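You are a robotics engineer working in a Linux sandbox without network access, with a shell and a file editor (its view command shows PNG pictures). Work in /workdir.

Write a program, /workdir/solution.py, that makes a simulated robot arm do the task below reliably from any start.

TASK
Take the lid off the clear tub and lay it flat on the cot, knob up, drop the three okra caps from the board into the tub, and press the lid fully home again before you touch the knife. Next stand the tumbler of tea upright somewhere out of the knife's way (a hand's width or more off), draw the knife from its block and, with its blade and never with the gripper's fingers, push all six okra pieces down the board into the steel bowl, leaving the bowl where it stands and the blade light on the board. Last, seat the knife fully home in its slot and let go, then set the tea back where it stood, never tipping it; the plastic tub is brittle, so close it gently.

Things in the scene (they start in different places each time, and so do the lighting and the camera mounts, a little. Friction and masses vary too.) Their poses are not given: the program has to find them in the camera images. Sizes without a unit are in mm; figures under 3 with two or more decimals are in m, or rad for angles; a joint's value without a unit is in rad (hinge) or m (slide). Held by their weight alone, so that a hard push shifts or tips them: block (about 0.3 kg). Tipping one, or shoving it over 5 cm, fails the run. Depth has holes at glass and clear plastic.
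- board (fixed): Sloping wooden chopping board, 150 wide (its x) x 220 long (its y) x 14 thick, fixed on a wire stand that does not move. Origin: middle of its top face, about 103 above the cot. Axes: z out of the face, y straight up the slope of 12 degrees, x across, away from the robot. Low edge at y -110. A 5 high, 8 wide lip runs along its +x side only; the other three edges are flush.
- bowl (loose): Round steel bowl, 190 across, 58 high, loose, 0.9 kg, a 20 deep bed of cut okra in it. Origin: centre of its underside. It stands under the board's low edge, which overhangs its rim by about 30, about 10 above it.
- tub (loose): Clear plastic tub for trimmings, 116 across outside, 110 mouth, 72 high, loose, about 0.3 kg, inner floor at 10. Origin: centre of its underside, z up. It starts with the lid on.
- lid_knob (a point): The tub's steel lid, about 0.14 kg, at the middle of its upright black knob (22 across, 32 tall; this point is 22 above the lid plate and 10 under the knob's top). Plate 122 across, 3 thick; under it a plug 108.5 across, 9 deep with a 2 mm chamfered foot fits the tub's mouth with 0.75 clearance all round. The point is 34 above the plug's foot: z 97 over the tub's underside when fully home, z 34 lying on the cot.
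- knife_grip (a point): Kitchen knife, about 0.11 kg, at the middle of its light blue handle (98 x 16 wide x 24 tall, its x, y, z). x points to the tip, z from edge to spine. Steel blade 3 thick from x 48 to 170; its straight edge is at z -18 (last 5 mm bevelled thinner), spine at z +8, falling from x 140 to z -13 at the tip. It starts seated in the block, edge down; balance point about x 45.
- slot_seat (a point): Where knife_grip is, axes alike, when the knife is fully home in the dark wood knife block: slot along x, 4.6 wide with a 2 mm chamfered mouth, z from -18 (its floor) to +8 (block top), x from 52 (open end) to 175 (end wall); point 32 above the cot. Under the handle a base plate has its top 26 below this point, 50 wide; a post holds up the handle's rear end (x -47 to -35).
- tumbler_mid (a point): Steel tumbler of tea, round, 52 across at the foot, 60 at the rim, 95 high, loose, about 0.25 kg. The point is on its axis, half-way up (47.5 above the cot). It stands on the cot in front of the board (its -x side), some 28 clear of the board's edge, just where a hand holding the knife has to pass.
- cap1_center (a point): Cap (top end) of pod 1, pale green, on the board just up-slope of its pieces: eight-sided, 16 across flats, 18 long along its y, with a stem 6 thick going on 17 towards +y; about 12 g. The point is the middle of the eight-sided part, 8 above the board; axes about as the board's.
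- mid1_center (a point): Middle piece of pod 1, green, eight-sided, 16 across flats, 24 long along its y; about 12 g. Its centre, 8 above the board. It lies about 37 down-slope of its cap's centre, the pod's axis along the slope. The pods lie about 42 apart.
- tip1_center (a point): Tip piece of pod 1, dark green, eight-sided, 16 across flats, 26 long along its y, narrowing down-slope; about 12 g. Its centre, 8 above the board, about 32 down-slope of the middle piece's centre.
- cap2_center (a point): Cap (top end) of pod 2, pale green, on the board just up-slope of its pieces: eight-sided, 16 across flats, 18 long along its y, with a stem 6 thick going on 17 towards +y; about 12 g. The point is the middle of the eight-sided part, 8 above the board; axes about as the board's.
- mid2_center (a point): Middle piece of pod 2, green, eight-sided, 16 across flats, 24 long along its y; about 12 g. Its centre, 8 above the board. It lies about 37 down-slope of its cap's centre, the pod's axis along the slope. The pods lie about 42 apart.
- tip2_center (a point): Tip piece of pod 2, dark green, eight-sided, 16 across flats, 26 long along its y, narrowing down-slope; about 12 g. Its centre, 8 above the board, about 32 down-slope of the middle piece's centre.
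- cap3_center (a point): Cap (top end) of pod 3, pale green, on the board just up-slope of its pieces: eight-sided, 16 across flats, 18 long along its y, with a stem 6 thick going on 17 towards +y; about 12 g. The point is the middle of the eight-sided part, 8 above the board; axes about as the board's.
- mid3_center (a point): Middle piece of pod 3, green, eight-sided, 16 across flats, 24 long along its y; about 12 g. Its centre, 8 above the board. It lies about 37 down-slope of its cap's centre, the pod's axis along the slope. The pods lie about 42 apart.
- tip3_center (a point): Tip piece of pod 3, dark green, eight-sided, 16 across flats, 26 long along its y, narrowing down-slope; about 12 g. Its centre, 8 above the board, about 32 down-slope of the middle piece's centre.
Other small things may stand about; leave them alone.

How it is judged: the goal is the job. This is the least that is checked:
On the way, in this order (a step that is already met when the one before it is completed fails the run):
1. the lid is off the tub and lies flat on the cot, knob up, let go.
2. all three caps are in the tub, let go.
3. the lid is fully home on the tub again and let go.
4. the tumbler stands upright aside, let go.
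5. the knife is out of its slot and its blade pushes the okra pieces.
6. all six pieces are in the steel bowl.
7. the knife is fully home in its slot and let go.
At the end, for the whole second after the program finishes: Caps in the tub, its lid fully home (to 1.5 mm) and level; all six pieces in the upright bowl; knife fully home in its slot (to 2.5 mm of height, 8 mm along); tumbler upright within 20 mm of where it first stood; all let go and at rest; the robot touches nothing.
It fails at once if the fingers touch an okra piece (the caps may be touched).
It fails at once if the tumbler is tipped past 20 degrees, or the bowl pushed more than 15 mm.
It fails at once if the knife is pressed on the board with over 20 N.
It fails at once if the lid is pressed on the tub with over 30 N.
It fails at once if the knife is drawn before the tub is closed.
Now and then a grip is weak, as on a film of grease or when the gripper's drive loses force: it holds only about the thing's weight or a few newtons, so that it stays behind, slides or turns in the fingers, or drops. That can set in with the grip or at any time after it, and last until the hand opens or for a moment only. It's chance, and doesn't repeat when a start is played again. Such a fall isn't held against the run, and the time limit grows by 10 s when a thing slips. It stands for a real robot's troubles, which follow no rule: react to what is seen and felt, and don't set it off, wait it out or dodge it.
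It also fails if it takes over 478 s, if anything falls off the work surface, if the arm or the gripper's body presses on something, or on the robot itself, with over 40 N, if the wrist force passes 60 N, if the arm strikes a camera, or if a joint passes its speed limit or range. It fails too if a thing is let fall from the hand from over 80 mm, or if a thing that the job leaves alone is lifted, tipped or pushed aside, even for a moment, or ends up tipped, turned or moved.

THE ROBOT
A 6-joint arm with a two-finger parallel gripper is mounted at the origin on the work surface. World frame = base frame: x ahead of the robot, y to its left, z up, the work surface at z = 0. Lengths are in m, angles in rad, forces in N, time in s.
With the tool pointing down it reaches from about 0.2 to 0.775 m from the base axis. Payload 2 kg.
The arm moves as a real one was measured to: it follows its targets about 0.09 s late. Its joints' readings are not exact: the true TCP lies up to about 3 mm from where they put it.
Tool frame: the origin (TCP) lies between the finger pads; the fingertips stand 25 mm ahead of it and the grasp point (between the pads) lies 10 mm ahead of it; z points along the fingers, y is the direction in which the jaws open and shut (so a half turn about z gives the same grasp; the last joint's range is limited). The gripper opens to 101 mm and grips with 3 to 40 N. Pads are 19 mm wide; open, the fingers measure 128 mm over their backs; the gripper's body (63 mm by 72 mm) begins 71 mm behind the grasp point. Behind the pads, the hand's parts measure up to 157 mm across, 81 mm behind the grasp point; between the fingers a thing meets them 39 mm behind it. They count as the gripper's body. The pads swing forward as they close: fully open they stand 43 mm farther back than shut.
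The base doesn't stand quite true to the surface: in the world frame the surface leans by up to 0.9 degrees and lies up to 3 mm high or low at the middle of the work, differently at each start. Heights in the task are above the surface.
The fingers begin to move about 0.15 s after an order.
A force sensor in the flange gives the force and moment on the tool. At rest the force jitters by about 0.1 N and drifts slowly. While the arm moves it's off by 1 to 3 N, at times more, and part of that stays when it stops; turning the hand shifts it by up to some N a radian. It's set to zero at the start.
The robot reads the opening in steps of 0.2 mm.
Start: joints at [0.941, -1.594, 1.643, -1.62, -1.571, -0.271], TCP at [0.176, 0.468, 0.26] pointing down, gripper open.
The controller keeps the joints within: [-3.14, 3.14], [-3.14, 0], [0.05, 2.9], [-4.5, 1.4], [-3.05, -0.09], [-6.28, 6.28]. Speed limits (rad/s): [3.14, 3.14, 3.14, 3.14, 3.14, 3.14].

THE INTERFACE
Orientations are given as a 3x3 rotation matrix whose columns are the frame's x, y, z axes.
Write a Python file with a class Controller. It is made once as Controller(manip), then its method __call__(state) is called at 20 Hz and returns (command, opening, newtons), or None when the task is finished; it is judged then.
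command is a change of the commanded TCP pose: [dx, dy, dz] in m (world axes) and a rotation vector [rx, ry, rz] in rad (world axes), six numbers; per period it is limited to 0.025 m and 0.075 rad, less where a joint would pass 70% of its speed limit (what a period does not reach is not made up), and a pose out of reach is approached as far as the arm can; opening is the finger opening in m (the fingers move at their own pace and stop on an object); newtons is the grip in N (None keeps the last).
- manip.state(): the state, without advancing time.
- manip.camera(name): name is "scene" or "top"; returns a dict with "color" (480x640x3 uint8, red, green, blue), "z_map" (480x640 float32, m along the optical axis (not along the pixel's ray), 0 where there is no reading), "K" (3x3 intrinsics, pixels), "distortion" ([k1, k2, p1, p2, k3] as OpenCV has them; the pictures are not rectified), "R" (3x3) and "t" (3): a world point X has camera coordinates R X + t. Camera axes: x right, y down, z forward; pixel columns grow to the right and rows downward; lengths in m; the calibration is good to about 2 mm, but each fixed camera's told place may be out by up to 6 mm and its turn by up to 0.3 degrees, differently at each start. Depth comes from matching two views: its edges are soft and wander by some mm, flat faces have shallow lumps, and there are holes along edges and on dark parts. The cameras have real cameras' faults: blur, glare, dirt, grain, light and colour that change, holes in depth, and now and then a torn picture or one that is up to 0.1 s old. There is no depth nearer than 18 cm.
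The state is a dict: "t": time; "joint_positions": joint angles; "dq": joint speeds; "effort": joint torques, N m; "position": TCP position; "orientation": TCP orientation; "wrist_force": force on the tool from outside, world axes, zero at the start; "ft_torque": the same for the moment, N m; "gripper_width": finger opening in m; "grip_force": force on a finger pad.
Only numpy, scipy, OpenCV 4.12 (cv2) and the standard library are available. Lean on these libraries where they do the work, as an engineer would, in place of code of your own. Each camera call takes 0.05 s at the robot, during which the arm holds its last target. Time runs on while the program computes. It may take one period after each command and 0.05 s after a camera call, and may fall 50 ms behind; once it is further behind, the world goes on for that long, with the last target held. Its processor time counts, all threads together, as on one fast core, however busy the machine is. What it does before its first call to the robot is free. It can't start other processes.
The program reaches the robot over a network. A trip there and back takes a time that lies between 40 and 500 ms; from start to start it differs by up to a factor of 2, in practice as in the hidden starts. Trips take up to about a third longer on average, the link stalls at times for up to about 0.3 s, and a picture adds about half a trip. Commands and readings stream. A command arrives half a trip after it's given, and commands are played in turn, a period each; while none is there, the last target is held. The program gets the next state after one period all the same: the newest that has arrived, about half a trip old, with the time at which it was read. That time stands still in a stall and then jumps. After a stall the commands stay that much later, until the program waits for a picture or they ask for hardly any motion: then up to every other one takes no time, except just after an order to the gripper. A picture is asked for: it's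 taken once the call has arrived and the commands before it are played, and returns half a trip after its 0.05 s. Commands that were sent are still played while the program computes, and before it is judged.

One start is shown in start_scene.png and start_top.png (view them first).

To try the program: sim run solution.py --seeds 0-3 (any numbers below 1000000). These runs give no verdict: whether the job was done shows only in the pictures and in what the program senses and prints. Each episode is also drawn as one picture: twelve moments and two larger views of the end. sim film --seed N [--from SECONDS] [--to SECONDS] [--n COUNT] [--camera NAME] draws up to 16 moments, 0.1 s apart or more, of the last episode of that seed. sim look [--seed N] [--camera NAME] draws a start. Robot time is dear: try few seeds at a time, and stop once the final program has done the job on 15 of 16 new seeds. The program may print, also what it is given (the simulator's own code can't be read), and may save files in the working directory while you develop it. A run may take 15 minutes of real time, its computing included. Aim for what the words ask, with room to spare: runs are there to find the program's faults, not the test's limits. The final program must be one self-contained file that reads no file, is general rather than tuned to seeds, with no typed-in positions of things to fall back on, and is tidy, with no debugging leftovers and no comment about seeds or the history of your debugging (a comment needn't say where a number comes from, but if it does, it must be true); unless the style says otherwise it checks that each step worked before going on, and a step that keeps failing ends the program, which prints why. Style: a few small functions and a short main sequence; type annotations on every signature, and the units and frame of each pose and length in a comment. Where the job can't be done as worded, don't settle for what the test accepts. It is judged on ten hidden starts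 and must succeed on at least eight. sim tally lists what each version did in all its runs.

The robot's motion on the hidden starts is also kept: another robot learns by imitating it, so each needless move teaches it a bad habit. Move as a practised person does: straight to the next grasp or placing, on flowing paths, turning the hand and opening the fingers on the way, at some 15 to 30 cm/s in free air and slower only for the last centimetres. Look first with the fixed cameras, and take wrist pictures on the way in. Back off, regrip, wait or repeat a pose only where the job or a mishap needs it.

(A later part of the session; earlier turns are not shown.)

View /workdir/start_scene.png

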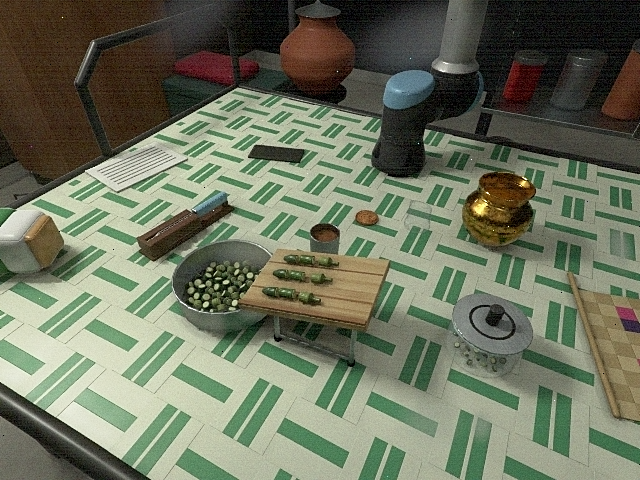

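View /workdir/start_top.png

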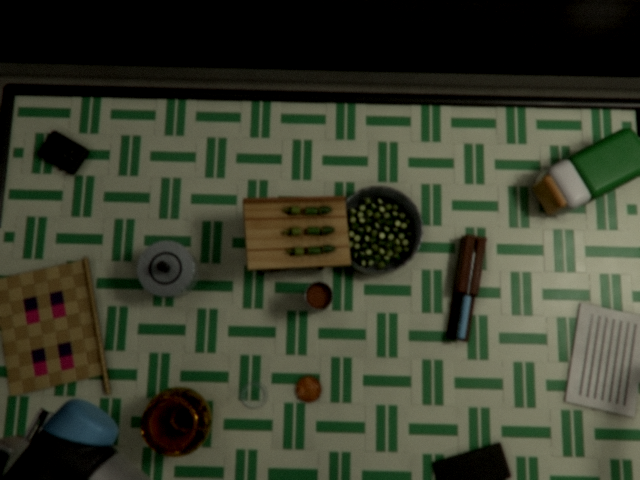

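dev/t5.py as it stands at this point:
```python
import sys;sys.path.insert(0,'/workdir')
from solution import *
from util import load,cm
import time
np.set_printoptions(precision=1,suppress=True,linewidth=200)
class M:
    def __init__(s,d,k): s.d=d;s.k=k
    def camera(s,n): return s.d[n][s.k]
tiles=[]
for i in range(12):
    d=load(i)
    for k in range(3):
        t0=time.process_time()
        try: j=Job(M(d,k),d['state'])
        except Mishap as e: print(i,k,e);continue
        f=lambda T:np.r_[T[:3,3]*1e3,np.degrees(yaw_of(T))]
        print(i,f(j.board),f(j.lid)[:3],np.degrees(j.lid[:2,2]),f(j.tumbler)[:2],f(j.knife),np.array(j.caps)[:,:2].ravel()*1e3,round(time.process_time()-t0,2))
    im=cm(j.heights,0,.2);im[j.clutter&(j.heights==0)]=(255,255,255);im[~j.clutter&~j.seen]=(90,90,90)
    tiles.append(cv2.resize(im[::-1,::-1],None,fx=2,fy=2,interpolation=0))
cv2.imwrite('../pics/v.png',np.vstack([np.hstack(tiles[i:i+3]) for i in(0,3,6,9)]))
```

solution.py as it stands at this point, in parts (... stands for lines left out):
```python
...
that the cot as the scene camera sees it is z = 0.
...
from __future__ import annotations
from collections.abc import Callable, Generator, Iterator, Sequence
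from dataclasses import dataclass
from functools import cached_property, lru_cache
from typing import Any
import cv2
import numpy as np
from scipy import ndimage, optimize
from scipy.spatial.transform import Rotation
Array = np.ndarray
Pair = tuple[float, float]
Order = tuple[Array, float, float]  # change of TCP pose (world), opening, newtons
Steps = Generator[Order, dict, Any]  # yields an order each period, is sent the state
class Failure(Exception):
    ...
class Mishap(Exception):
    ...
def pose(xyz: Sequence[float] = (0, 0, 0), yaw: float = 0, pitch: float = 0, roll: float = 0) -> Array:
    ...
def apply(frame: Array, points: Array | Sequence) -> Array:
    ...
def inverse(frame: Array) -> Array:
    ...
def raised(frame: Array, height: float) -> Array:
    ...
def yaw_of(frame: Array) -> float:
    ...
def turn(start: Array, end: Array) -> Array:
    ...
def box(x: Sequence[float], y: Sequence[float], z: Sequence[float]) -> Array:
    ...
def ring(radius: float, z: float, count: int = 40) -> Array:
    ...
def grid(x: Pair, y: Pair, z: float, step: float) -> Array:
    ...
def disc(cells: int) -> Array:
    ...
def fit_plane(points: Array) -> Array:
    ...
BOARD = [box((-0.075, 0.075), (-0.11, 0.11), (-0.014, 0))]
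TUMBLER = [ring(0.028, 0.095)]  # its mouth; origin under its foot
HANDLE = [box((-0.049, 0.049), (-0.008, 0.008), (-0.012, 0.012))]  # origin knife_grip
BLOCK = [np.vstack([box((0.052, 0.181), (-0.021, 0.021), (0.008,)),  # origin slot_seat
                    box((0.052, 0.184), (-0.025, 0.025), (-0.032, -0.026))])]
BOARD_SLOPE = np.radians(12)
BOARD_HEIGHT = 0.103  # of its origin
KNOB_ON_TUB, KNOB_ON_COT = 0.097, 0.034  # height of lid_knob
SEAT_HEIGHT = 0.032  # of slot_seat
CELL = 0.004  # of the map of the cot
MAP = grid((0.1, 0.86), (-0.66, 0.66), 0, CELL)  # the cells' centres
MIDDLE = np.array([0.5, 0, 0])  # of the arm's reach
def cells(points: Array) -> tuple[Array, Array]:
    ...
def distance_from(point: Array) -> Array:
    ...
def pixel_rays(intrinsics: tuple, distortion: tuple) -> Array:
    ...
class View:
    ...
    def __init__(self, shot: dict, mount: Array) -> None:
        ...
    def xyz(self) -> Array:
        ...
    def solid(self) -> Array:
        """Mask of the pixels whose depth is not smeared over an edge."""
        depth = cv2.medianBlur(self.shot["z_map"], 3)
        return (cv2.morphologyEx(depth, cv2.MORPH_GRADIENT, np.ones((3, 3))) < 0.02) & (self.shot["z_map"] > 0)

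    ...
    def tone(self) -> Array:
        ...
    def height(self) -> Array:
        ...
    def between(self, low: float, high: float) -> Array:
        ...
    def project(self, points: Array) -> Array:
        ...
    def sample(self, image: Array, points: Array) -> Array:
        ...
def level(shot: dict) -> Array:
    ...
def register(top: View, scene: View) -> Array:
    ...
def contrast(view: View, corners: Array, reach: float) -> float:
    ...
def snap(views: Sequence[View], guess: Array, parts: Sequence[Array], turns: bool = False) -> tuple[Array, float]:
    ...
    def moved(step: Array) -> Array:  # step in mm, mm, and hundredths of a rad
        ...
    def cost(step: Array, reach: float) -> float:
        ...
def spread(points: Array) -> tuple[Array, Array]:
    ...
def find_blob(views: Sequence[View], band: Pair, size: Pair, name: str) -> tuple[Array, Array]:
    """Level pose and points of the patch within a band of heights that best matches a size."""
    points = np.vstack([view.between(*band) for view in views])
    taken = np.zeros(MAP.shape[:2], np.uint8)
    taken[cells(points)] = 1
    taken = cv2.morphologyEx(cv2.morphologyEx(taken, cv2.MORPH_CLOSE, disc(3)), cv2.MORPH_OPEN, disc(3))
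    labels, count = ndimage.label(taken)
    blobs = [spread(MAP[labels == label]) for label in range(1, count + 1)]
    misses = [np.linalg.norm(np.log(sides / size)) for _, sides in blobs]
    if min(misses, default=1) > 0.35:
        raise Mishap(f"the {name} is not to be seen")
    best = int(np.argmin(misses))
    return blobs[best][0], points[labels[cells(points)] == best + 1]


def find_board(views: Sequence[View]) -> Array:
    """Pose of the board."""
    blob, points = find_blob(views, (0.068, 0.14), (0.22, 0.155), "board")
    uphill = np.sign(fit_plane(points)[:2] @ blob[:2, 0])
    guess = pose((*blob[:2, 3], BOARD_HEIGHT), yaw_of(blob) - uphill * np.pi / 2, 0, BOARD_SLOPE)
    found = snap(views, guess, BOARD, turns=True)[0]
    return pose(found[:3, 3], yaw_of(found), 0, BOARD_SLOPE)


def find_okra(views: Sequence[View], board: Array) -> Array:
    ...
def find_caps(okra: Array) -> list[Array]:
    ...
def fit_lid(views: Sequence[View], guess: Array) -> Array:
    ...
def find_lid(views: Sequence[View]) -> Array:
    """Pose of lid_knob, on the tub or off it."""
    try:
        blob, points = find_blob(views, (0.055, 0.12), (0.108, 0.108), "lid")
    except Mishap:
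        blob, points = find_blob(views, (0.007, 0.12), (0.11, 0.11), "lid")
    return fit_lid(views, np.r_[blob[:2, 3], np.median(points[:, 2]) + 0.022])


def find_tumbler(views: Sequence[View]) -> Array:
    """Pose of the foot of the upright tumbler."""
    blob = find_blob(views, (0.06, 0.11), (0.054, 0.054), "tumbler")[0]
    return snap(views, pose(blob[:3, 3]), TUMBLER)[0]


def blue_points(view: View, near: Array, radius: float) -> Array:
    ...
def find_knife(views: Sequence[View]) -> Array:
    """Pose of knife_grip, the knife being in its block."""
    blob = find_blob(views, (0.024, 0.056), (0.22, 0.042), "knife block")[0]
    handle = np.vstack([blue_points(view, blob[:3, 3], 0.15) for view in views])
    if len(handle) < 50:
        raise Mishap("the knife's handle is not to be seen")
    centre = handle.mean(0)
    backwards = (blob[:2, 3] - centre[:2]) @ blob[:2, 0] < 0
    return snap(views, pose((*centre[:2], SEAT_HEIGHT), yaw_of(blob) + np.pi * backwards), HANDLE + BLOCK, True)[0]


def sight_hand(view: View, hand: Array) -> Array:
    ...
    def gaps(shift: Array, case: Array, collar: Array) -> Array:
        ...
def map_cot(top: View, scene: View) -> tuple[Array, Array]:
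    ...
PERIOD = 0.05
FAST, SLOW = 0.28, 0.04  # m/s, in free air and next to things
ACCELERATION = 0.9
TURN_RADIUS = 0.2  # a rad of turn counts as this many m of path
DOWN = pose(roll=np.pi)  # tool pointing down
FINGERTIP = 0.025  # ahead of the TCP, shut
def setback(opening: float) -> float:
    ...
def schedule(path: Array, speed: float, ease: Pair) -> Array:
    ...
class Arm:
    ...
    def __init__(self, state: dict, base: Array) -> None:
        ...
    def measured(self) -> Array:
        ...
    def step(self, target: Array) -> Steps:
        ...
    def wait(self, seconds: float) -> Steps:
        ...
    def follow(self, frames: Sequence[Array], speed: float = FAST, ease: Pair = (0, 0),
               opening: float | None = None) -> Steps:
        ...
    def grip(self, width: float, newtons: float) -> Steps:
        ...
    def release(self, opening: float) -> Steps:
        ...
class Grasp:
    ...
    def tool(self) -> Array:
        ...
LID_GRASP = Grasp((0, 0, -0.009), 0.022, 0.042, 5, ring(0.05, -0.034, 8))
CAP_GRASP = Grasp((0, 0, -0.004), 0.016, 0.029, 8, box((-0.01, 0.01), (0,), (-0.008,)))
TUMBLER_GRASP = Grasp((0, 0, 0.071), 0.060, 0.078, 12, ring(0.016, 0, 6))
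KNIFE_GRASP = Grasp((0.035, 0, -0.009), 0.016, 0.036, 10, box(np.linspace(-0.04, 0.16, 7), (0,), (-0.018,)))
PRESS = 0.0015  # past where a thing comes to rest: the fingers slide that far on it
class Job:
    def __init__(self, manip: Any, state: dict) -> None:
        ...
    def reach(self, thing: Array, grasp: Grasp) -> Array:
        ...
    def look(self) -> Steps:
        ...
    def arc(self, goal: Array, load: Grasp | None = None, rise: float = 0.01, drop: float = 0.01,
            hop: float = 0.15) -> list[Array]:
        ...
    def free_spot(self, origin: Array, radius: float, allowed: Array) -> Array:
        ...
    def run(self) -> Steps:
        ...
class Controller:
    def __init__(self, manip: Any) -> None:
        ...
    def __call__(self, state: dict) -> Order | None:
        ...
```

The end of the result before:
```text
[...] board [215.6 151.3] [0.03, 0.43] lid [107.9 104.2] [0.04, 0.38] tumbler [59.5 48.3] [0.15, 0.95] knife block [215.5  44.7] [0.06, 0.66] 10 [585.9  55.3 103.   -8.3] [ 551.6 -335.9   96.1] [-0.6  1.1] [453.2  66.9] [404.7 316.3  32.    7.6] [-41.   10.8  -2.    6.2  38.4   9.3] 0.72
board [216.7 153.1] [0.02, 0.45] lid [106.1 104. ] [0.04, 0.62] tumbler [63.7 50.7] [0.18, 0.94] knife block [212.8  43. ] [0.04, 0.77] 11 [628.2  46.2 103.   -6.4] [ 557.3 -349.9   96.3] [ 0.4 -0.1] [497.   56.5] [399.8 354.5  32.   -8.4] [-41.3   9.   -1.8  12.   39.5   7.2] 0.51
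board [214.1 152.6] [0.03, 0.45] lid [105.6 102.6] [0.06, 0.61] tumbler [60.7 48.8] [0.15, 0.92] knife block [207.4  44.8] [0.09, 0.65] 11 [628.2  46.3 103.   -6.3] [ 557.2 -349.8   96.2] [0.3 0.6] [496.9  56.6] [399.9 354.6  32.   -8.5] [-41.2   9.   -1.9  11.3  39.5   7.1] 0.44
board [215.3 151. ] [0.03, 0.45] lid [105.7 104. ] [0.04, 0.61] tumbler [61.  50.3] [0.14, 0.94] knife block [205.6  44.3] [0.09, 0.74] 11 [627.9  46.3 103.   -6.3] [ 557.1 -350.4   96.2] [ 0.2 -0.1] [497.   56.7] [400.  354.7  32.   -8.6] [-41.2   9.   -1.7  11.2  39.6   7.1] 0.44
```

```bash
cd /workdir; python3 - <<'E'
s=open('solution.py').read()
s=s.replace('''        return (cv2.morphologyEx(depth, cv2.MORPH_GRADIENT, np.ones((3, 3))) < 0.02) & (self.shot["z_map"] > 0)
''','''        step = cv2.morphologyEx(depth, cv2.MORPH_GRADIENT, np.ones((3, 3)))
        return (depth > 0) & (step < 0.02) & (abs(self.shot["z_map"] - depth) < 0.008)
''')
s=s.replace('find_blob(views, (0.068, 0.14), (0.22, 0.155)','find_blob(views[:1], (0.068, 0.14), (0.215, 0.15)')
s=s.replace('find_blob(views, (0.055, 0.12), (0.108, 0.108)','find_blob(views[:1], (0.055, 0.12), (0.104, 0.104)')
s=s.replace('find_blob(views, (0.007, 0.12)','find_blob(views[:1], (0.007, 0.12)')
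s=s.replace('find_blob(views, (0.06, 0.11), (0.054, 0.054)','find_blob(views[:1], (0.06, 0.11), (0.05, 0.047)')
s=s.replace('(0.22, 0.042)','(0.213, 0.046)')
s=s.replace("    best = int(np.argmin(misses))\n","    best = int(np.argmin(misses))\n    print(name,blobs[best][1]*1e3,np.round(sorted(misses)[:2],2).tolist(),end=' ') #DBG\n")
open('solution.py','w').write(s)
E
cd dev; python3 t5.py | cut -c1-175; sed -i '/#DBG/d' ../solution.py; cd ..
cat > dev/go.sh <<'E'
#!/bin/bash
# usage: go.sh seeds [inject-file]
cd /workdir; cat solution.py $2 dev/hook.py > dev/built.py; sim run dev/built.py --seeds $1
E
chmod +x dev/go.sh; time dev/go.sh 0-1
```

```text
board [211.  148.2] [0.02, 0.45] lid [107.3 102.5] [0.03, 0.55] tumbler [53.3 43.2] [0.11, 0.83] knife block [212.5  46.9] [0.02, 0.7] 0 [612.   44.4 103.   -8.9] [500.7 342.8
board [210.7 147. ] [0.03, 0.45] lid [105.6 102.3] [0.02, 0.41] tumbler [54.6 45.1] [0.1, 0.99] knife block [210.7  48.5] [0.05, 0.58] 0 [611.9  44.4 103.   -8.8] [501.  342.7
board [209.4 146.3] [0.04, 0.45] lid [108.1 101.8] [0.04, 0.55] tumbler [48.5 46. ] [0.04, 1.0] knife block [216.2  44.4] [0.04, 0.87] 0 [612.1  44.4 103.   -8.8] [500.6 342.9
board [207.2 149. ] [0.04, 0.45] lid [107.8  97.3] [0.08, 0.64] tumbler [51.8 45. ] [0.06, 0.94] knife block [217.2  46. ] [0.02, 0.88] 1 [624.3  60.2 103.   -7.7] [521.4 327.
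board [208.  147.7] [0.04, 0.43] lid [106.5 102.6] [0.03, 0.37] tumbler [54.2 45.8] [0.08, 0.84] knife block [209.8  45.3] [0.02, 0.68] 1 [624.1  60.1 103.   -7.7] [521.2 327.
board [209.3 147.6] [0.03, 0.44] lid [106.1 101.6] [0.03, 0.4] tumbler [55.  44.3] [0.11, 0.73] knife block [210.8  46.9] [0.02, 0.85] 1 [624.3  60.1 103.   -7.6] [521.1 327.8
board [208.9 147.1] [0.03, 0.41] lid [105.4 100.1] [0.04, 0.65] tumbler [51.4 45. ] [0.05, 0.94] knife block [203.9  47.8] [0.06, 0.65] 2 [583.3  43.9 103.    1.5] [525.1 327.
board [212.3 147.9] [0.02, 0.47] lid [104.8  99.3] [0.05, 0.66] tumbler [53.5 42.7] [0.12, 0.76] knife block [208.4  44.3] [0.04, 0.88] 2 [583.4  44.  103.    1.5] [525.1 327.
board [212.7 146.5] [0.03, 0.42] lid [101.8 100.6] [0.04, 0.46] tumbler [50.9 45.4] [0.04, 1.04] knife block [199.7  47.8] [0.08, 0.76] 2 [583.2  43.9 103.    1.5] [525.3 327.
board [214.2 146.8] [0.02, 0.44] lid [105.1 101.1] [0.03, 0.32] tumbler [49.6 43.4] [0.08, 0.94] knife block [213.3  46.5] [0.01, 0.86] 3 [610.3  87.1 103.    8.1] [ 543.7 -35
board [211.3 147.3] [0.03, 0.44] lid [102.1 100.9] [0.04, 0.33] tumbler [48.7 45.5] [0.04, 0.83] knife block [211.4  46.2] [0.01, 0.78] 3 [610.2  86.9 103.    8.1] [ 543.7 -35
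board [210.8 146.5] [0.03, 0.44] lid [104.3 102.3] [0.02, 0.3] tumbler [48.6 48.2] [0.04, 1.04] knife block [218.5  43.4] [0.06, 0.46] 3 [610.5  87.2 103.    8.2] [ 543.3 -352
board [210.4 145.1] [0.04, 0.43] lid [103.7  98.1] [0.06, 0.66] tumbler [51.7 42.6] [0.1, 1.03] knife block [205.2  45.8] [0.04, 0.45] 4 [591.4  50.5 103.   -7.3] [ 544.8 -316
board [209.3 147.2] [0.03, 0.45] lid [102.7  99.1] [0.05, 0.64] tumbler [48.5 43.9] [0.08, 1.03] knife block [205.1  47. ] [0.04, 0.48] 4 [591.7  51.1 103.   -7.3] [ 545.1 -31
board [208.5 146.5] [0.04, 0.46] lid [103.3  99.5] [0.05, 0.65] tumbler [52.3 46.1] [0.05, 1.04] knife block [208.3  47.5] [0.04, 0.38] 4 [591.3  50.6 103.   -7.2] [ 544.9 -31
board [209.  146.6] [0.04, 0.48] lid [106.3  99.1] [0.05, 0.63] tumbler [54.5 44.1] [0.11, 1.05] knife block [213.2  44.8] [0.03, 1.18] 5 [622.4  76.2 103.   -3.5] [ 556.8 -34
board [209.9 147.5] [0.03, 0.47] lid [106.6 102.7] [0.03, 0.65] tumbler [50.2 47. ] [0.0, 1.08] knife block [207.6  47.4] [0.04, 0.78] 5 [622.3  76.1 103.   -3.6] [ 556.8 -346
board [208.7 145.9] [0.04, 0.46] lid [105.5 101.4] [0.03, 0.64] tumbler [53.6 48.4] [0.08, 1.07] knife block [211.   45.6] [0.01, 1.05] 5 [622.4  75.9 103.   -3.5] [ 556.9 -34
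board [210.5 147.9] [0.03, 0.46] lid [104.8 101.3] [0.03, 0.66] tumbler [49.6 45.7] [0.03, 1.07] knife block [216.   46.2] [0.01, 0.79] 6 [608.2  84.4 103.   -5.3] [ 538.2 -31
board [213.7 145.4] [0.03, 0.44] lid [103.7  99.1] [0.05, 0.67] tumbler [50.9 43.9] [0.07, 1.04] knife block [216.4  44.4] [0.04, 0.66] 6 [608.2  84.7 103.   -5.4] [ 538.8 -31
board [213.7 148. ] [0.01, 0.44] lid [104.3  98.6] [0.05, 0.68] tumbler [54.1 46.3] [0.08, 1.04] knife block [218.7  44.5] [0.04, 1.1] 6 [608.2  84.4 103.   -5.3] [ 538.2 -318
board [213.8 149.2] [0.01, 0.42] lid [107.7 100.1] [0.05, 0.43] tumbler [43.6 41.5] [0.19, 0.93] knife block [215.9  46.6] [0.02, 1.03] 7 [609.4  48.4 103.   -1.8] [ 555.5 -35
board [209.5 146.4] [0.04, 0.46] lid [106.5 100.4] [0.04, 0.42] tumbler [47.1 45.5] [0.07, 0.88] knife block [215.3  45.6] [0.01, 0.94] 7 [609.8  48.3 103.   -1.7] [ 555.5 -36
board [212.8 145.3] [0.03, 0.44] lid [105.3 101.7] [0.03, 0.43] tumbler [48.3 44.1] [0.07, 0.86] knife block [213.6  45. ] [0.02, 1.25] 7 [609.8  48.4 103.   -1.7] [ 555.4 -35
board [211.7 147.5] [0.02, 0.47] lid [107.4 102.3] [0.04, 0.51] tumbler [54.9 44.9] [0.1, 0.96] knife block [219.3  47.9] [0.05, 0.43] 8 [602.   86.3 103.    5.4] [518.2 314.7
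board [213.7 146.1] [0.03, 0.47] lid [104.8 100.7] [0.03, 0.63] tumbler [48.3 39.8] [0.17, 0.93] knife block [213.9  47.6] [0.03, 0.89] 8 [602.3  86.5 103.    5.3] [518.  314.
board [213.6 145.6] [0.03, 0.45] lid [105.8 101.1] [0.03, 0.52] tumbler [54.5 42.8] [0.13, 1.01] knife block [216.1  46.7] [0.02, 0.25] 8 [602.   86.3 103.    5.4] [518.1 314.
board [211.7 147.8] [0.02, 0.43] lid [106.4  97.3] [0.07, 0.41] tumbler [51.8 47.9] [0.04, 0.96] knife block [213.4  47.1] [0.02, 0.95] 9 [621.2  48.9 103.    5.3] [501.2 311.
board [211.5 147.6] [0.02, 0.42] lid [105.7 101.8] [0.03, 0.45] tumbler [51.7 46.8] [0.03, 0.99] knife block [215.3  46. ] [0.01, 0.46] 9 [621.1  48.8 103.    5.4] [500.9 312.
board [213.1 147.1] [0.02, 0.45] lid [106.3 102.2] [0.03, 0.42] tumbler [48.3 45.7] [0.04, 1.08] knife block [214.1  47.8] [0.04, 1.14] 9 [621.   48.9 103.    5.4] [500.6 312.
board [213.5 147. ] [0.02, 0.47] lid [104.7 103.7] [0.01, 0.59] tumbler [49.8 45.6] [0.03, 0.77] knife block [215.   43.5] [0.06, 1.25] 10 [585.8  55.2 103.   -8.3] [ 551.8 -3
board [212.8 145.8] [0.03, 0.45] lid [104.8 100.8] [0.03, 0.6] tumbler [50.5 47.1] [0.01, 0.95] knife block [216.1  44.6] [0.03, 0.95] 10 [585.8  55.1 103.   -8.3] [ 551.1 -33
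board [211.2 142.3] [0.06, 0.44] lid [104.8  99.4] [0.05, 0.39] tumbler [50.1 46.1] [0.02, 0.9] knife block [215.5  44.7] [0.03, 0.64] 10 [585.8  55.2 103.   -8.5] [ 551.7 -33
board [208.9 147.1] [0.03, 0.46] lid [103.3 100.9] [0.03, 0.67] tumbler [51.3 47.3] [0.03, 1.05] knife block [212.8  43. ] [0.07, 0.75] 11 [628.3  46.1 103.   -6.2] [ 557.3 -3
board [208.7 146.4] [0.04, 0.45] lid [102.8 100.6] [0.03, 0.65] tumbler [47.7 46.7] [0.05, 1.04] knife block [207.4  44.8] [0.04, 0.64] 11 [628.   46.3 103.   -6.2] [ 557.1 -3
board [210.5 147.3] [0.03, 0.48] lid [104.7 100.3] [0.04, 0.66] tumbler [49.1 45.1] [0.05, 1.05] knife block [205.6  44.3] [0.05, 0.73] 11 [628.1  46.4 103.   -6.3] [ 556.7 -3
seed 0: ran (59.78 s, 0.23 s of it while the program computed)
  peaks (forces smoothed over 0.04 s; joint_speed as a share of its limit): {'wrist_N': 19.26, 'joint_speed': 0.27}
  printed:
    run_3009
seed 1: ran (66.07 s, 0.38 s of it while the program computed)
  peaks (forces smoothed over 0.04 s; joint_speed as a share of its limit): {'wrist_N': 21.62, 'joint_speed': 0.4}
  printed:
    run_4705
seed 0 drawn, picture: /workdir/pics/film_18_0.png
seed 1 drawn, picture: /workdir/pics/film_18_1.png
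2 run

real	4m24.289s
user	0m0.049s
sys	0m0.009s
```

View /workdir/pics/film_18_0.png

View /workdir/pics/film_18_1.png

```bash
cd /workdir/dev; cat > plot.py <<'E'
import sys;sys.path.insert(0,'/workdir')
from solution import *
import pickle
d=pickle.load(open(f'/workdir/data/run_{sys.argv[1]}.pkl','rb'));L=d['log'];B=inverse(d['job']['base'])
t=np.array([l['state']['t'] for l in L]);P=apply(B,[l['state']['position'] for l in L]);F=np.array([l['state']['wrist_force'] for l in L])
w=np.array([l['state']['gripper_width'] for l in L]);g=np.array([l['state']['grip_force'] for l in L])
v=np.r_[0,np.linalg.norm(np.diff(P,axis=0),axis=1)/np.maximum(np.diff(t),.03)]
t0,t1=(float(sys.argv[2]),float(sys.argv[3])) if len(sys.argv)>2 else (0,t[-1])
W=1900;rows=[]
for name,ys,lo,hi,st in(('z (r), speed (b)',[P[:,2],None,v],0,.35,.05),('F xyz',F.T,-10,25,5),('width mm (r), grip N (b)',[w*1e3,None,g],0,80,10)):
    im=np.full((330,W,3),255,np.uint8)
    X=lambda a:((a-t0)/(t1-t0)*(W-40)+35);Y=lambda a:(320-(a-lo)/(hi-lo)*310)
    for y in np.arange(lo,hi+1e-6,st): cv2.line(im,(35,int(Y(y))),(W,int(Y(y))),(220,220,220));cv2.putText(im,f'{y:g}',(0,int(Y(y))),0,.4,(0,0,0))
    for x in np.arange(np.ceil(t0),t1,2 if t1-t0<80 else 5): cv2.line(im,(int(X(x)),0),(int(X(x)),330),(220,220,220));cv2.putText(im,f'{x:g}',(int(X(x)),328),0,.4,(0,0,0))
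    for y,c in zip(ys,((0,0,220),(0,150,0),(220,0,0))):
        if y is not None: cv2.polylines(im,[np.c_[X(t),Y(y)].astype(np.int32)],False,c,1,cv2.LINE_AA)
    cv2.putText(im,name,(50,15),0,.5,(0,0,0));rows.append(im)
im=np.full((420,W,3),255,np.uint8);m=(t>=t0)&(t<=t1)
cv2.polylines(im,[np.c_[600-P[m,1]*1200,410-P[m,2]*1200].astype(np.int32)],False,(0,0,0),1,cv2.LINE_AA)
cv2.polylines(im,[np.c_[1500-P[m,1]*700,510-P[m,0]*700].astype(np.int32)],False,(0,0,0),1,cv2.LINE_AA)
cv2.imwrite('/workdir/pics/p.png',np.vstack(rows+[im]))
np.set_printoptions(precision=1,suppress=True)
for p,o in d['job']['sightings']: print(p*1e3,o*1e3)
print('cpu',[(round(l['state']['t'],1),round(l['cpu'],2)) for l in L if l['cpu']>.05])
E
python3 plot.py 4705; cp ../pics/p.png ../pics/p2.png; python3 plot.py 3009
```

View /workdir/pics/p.png

View /workdir/pics/p2.png

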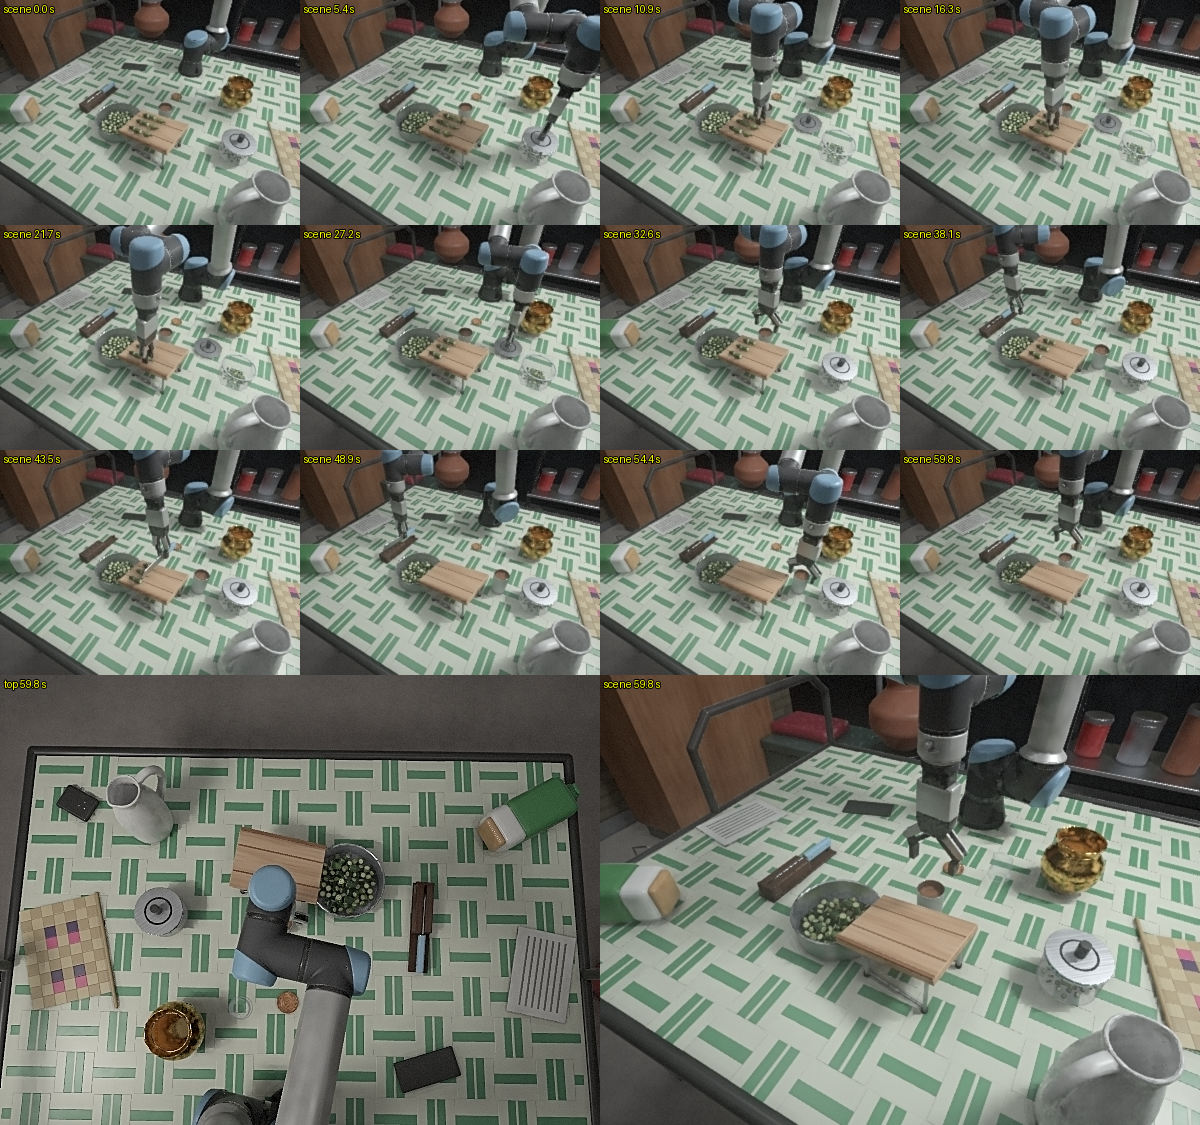

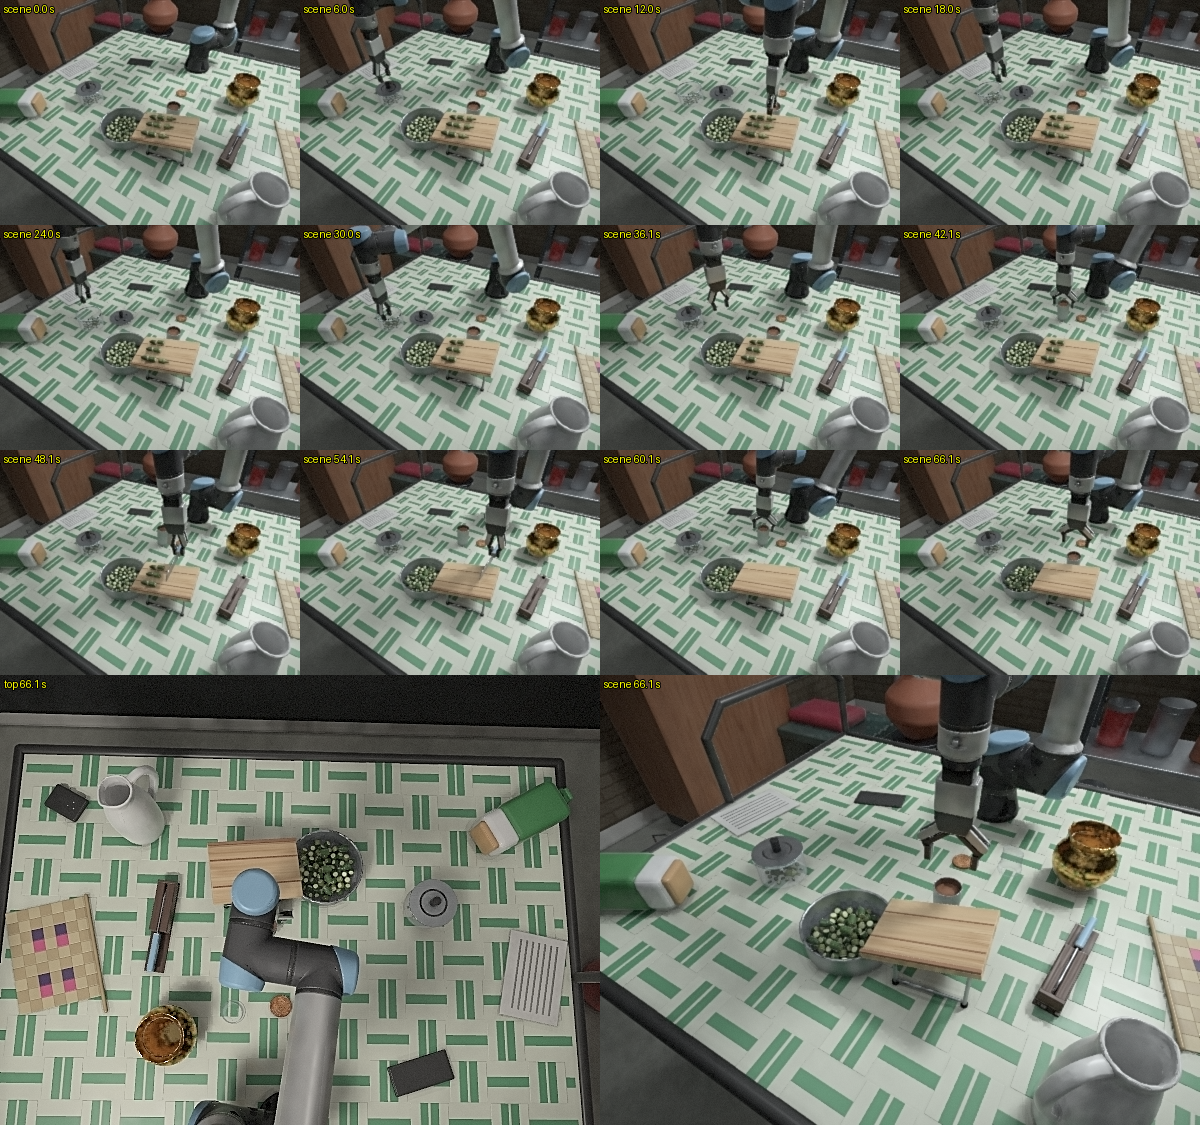

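```text
[ 543.5 -353.   156.1] [ 6.7  2.  -5.5]
[559.2  85.8 178. ] [ 4.8  0.1 -3.5]
[475.8  62.3 128.4] [ 4.6  0.5 -3.5]
[443.9 333.   95.4] [ 3.5 -0.4 -2.5]
[530.6  65.2 172. ] [ 4.3  1.3 -3.9]
[547.6 -54.6 156.9] [ 5.2  1.5 -4.4]
[323.3 -64.5 128.4] [ 4.4  0.6 -5.5]
[475.9  62.  168.4] [ 4.3  0.6 -4. ]
cpu [(0.0, 1.07), (5.4, 0.14), (11.8, 0.07), (34.4, 0.06), (37.2, 0.13), (44.0, 0.14), (48.2, 0.15), (52.0, 0.22), (58.7, 0.15)]
[500.1 342.8 156.1] [ 0.7 -1.4  4. ]
[573.3  59.8 168.7] [ 1.5 -0.6  4. ]
[475.   38.2 120.9] [0.9 0.5 4. ]
[ 441.1 -320.6   87.8] [ 0.6 -0.9  2. ]
[529.   45.2 164.3] [ 0.2 -0.5  2.5]
[511.4 -72.9 149.8] [ 0.9 -0.2  2.5]
[503.  200.6 120.9] [-0.1 -1.2  4. ]
[475.5  37.2 160.9] [ 1.1 -0.4  4. ]
cpu [(0.0, 0.94), (3.0, 0.13), (8.9, 0.15), (31.8, 0.11), (38.6, 0.08), (43.0, 0.19), (46.5, 0.21), (52.9, 0.09)]
```

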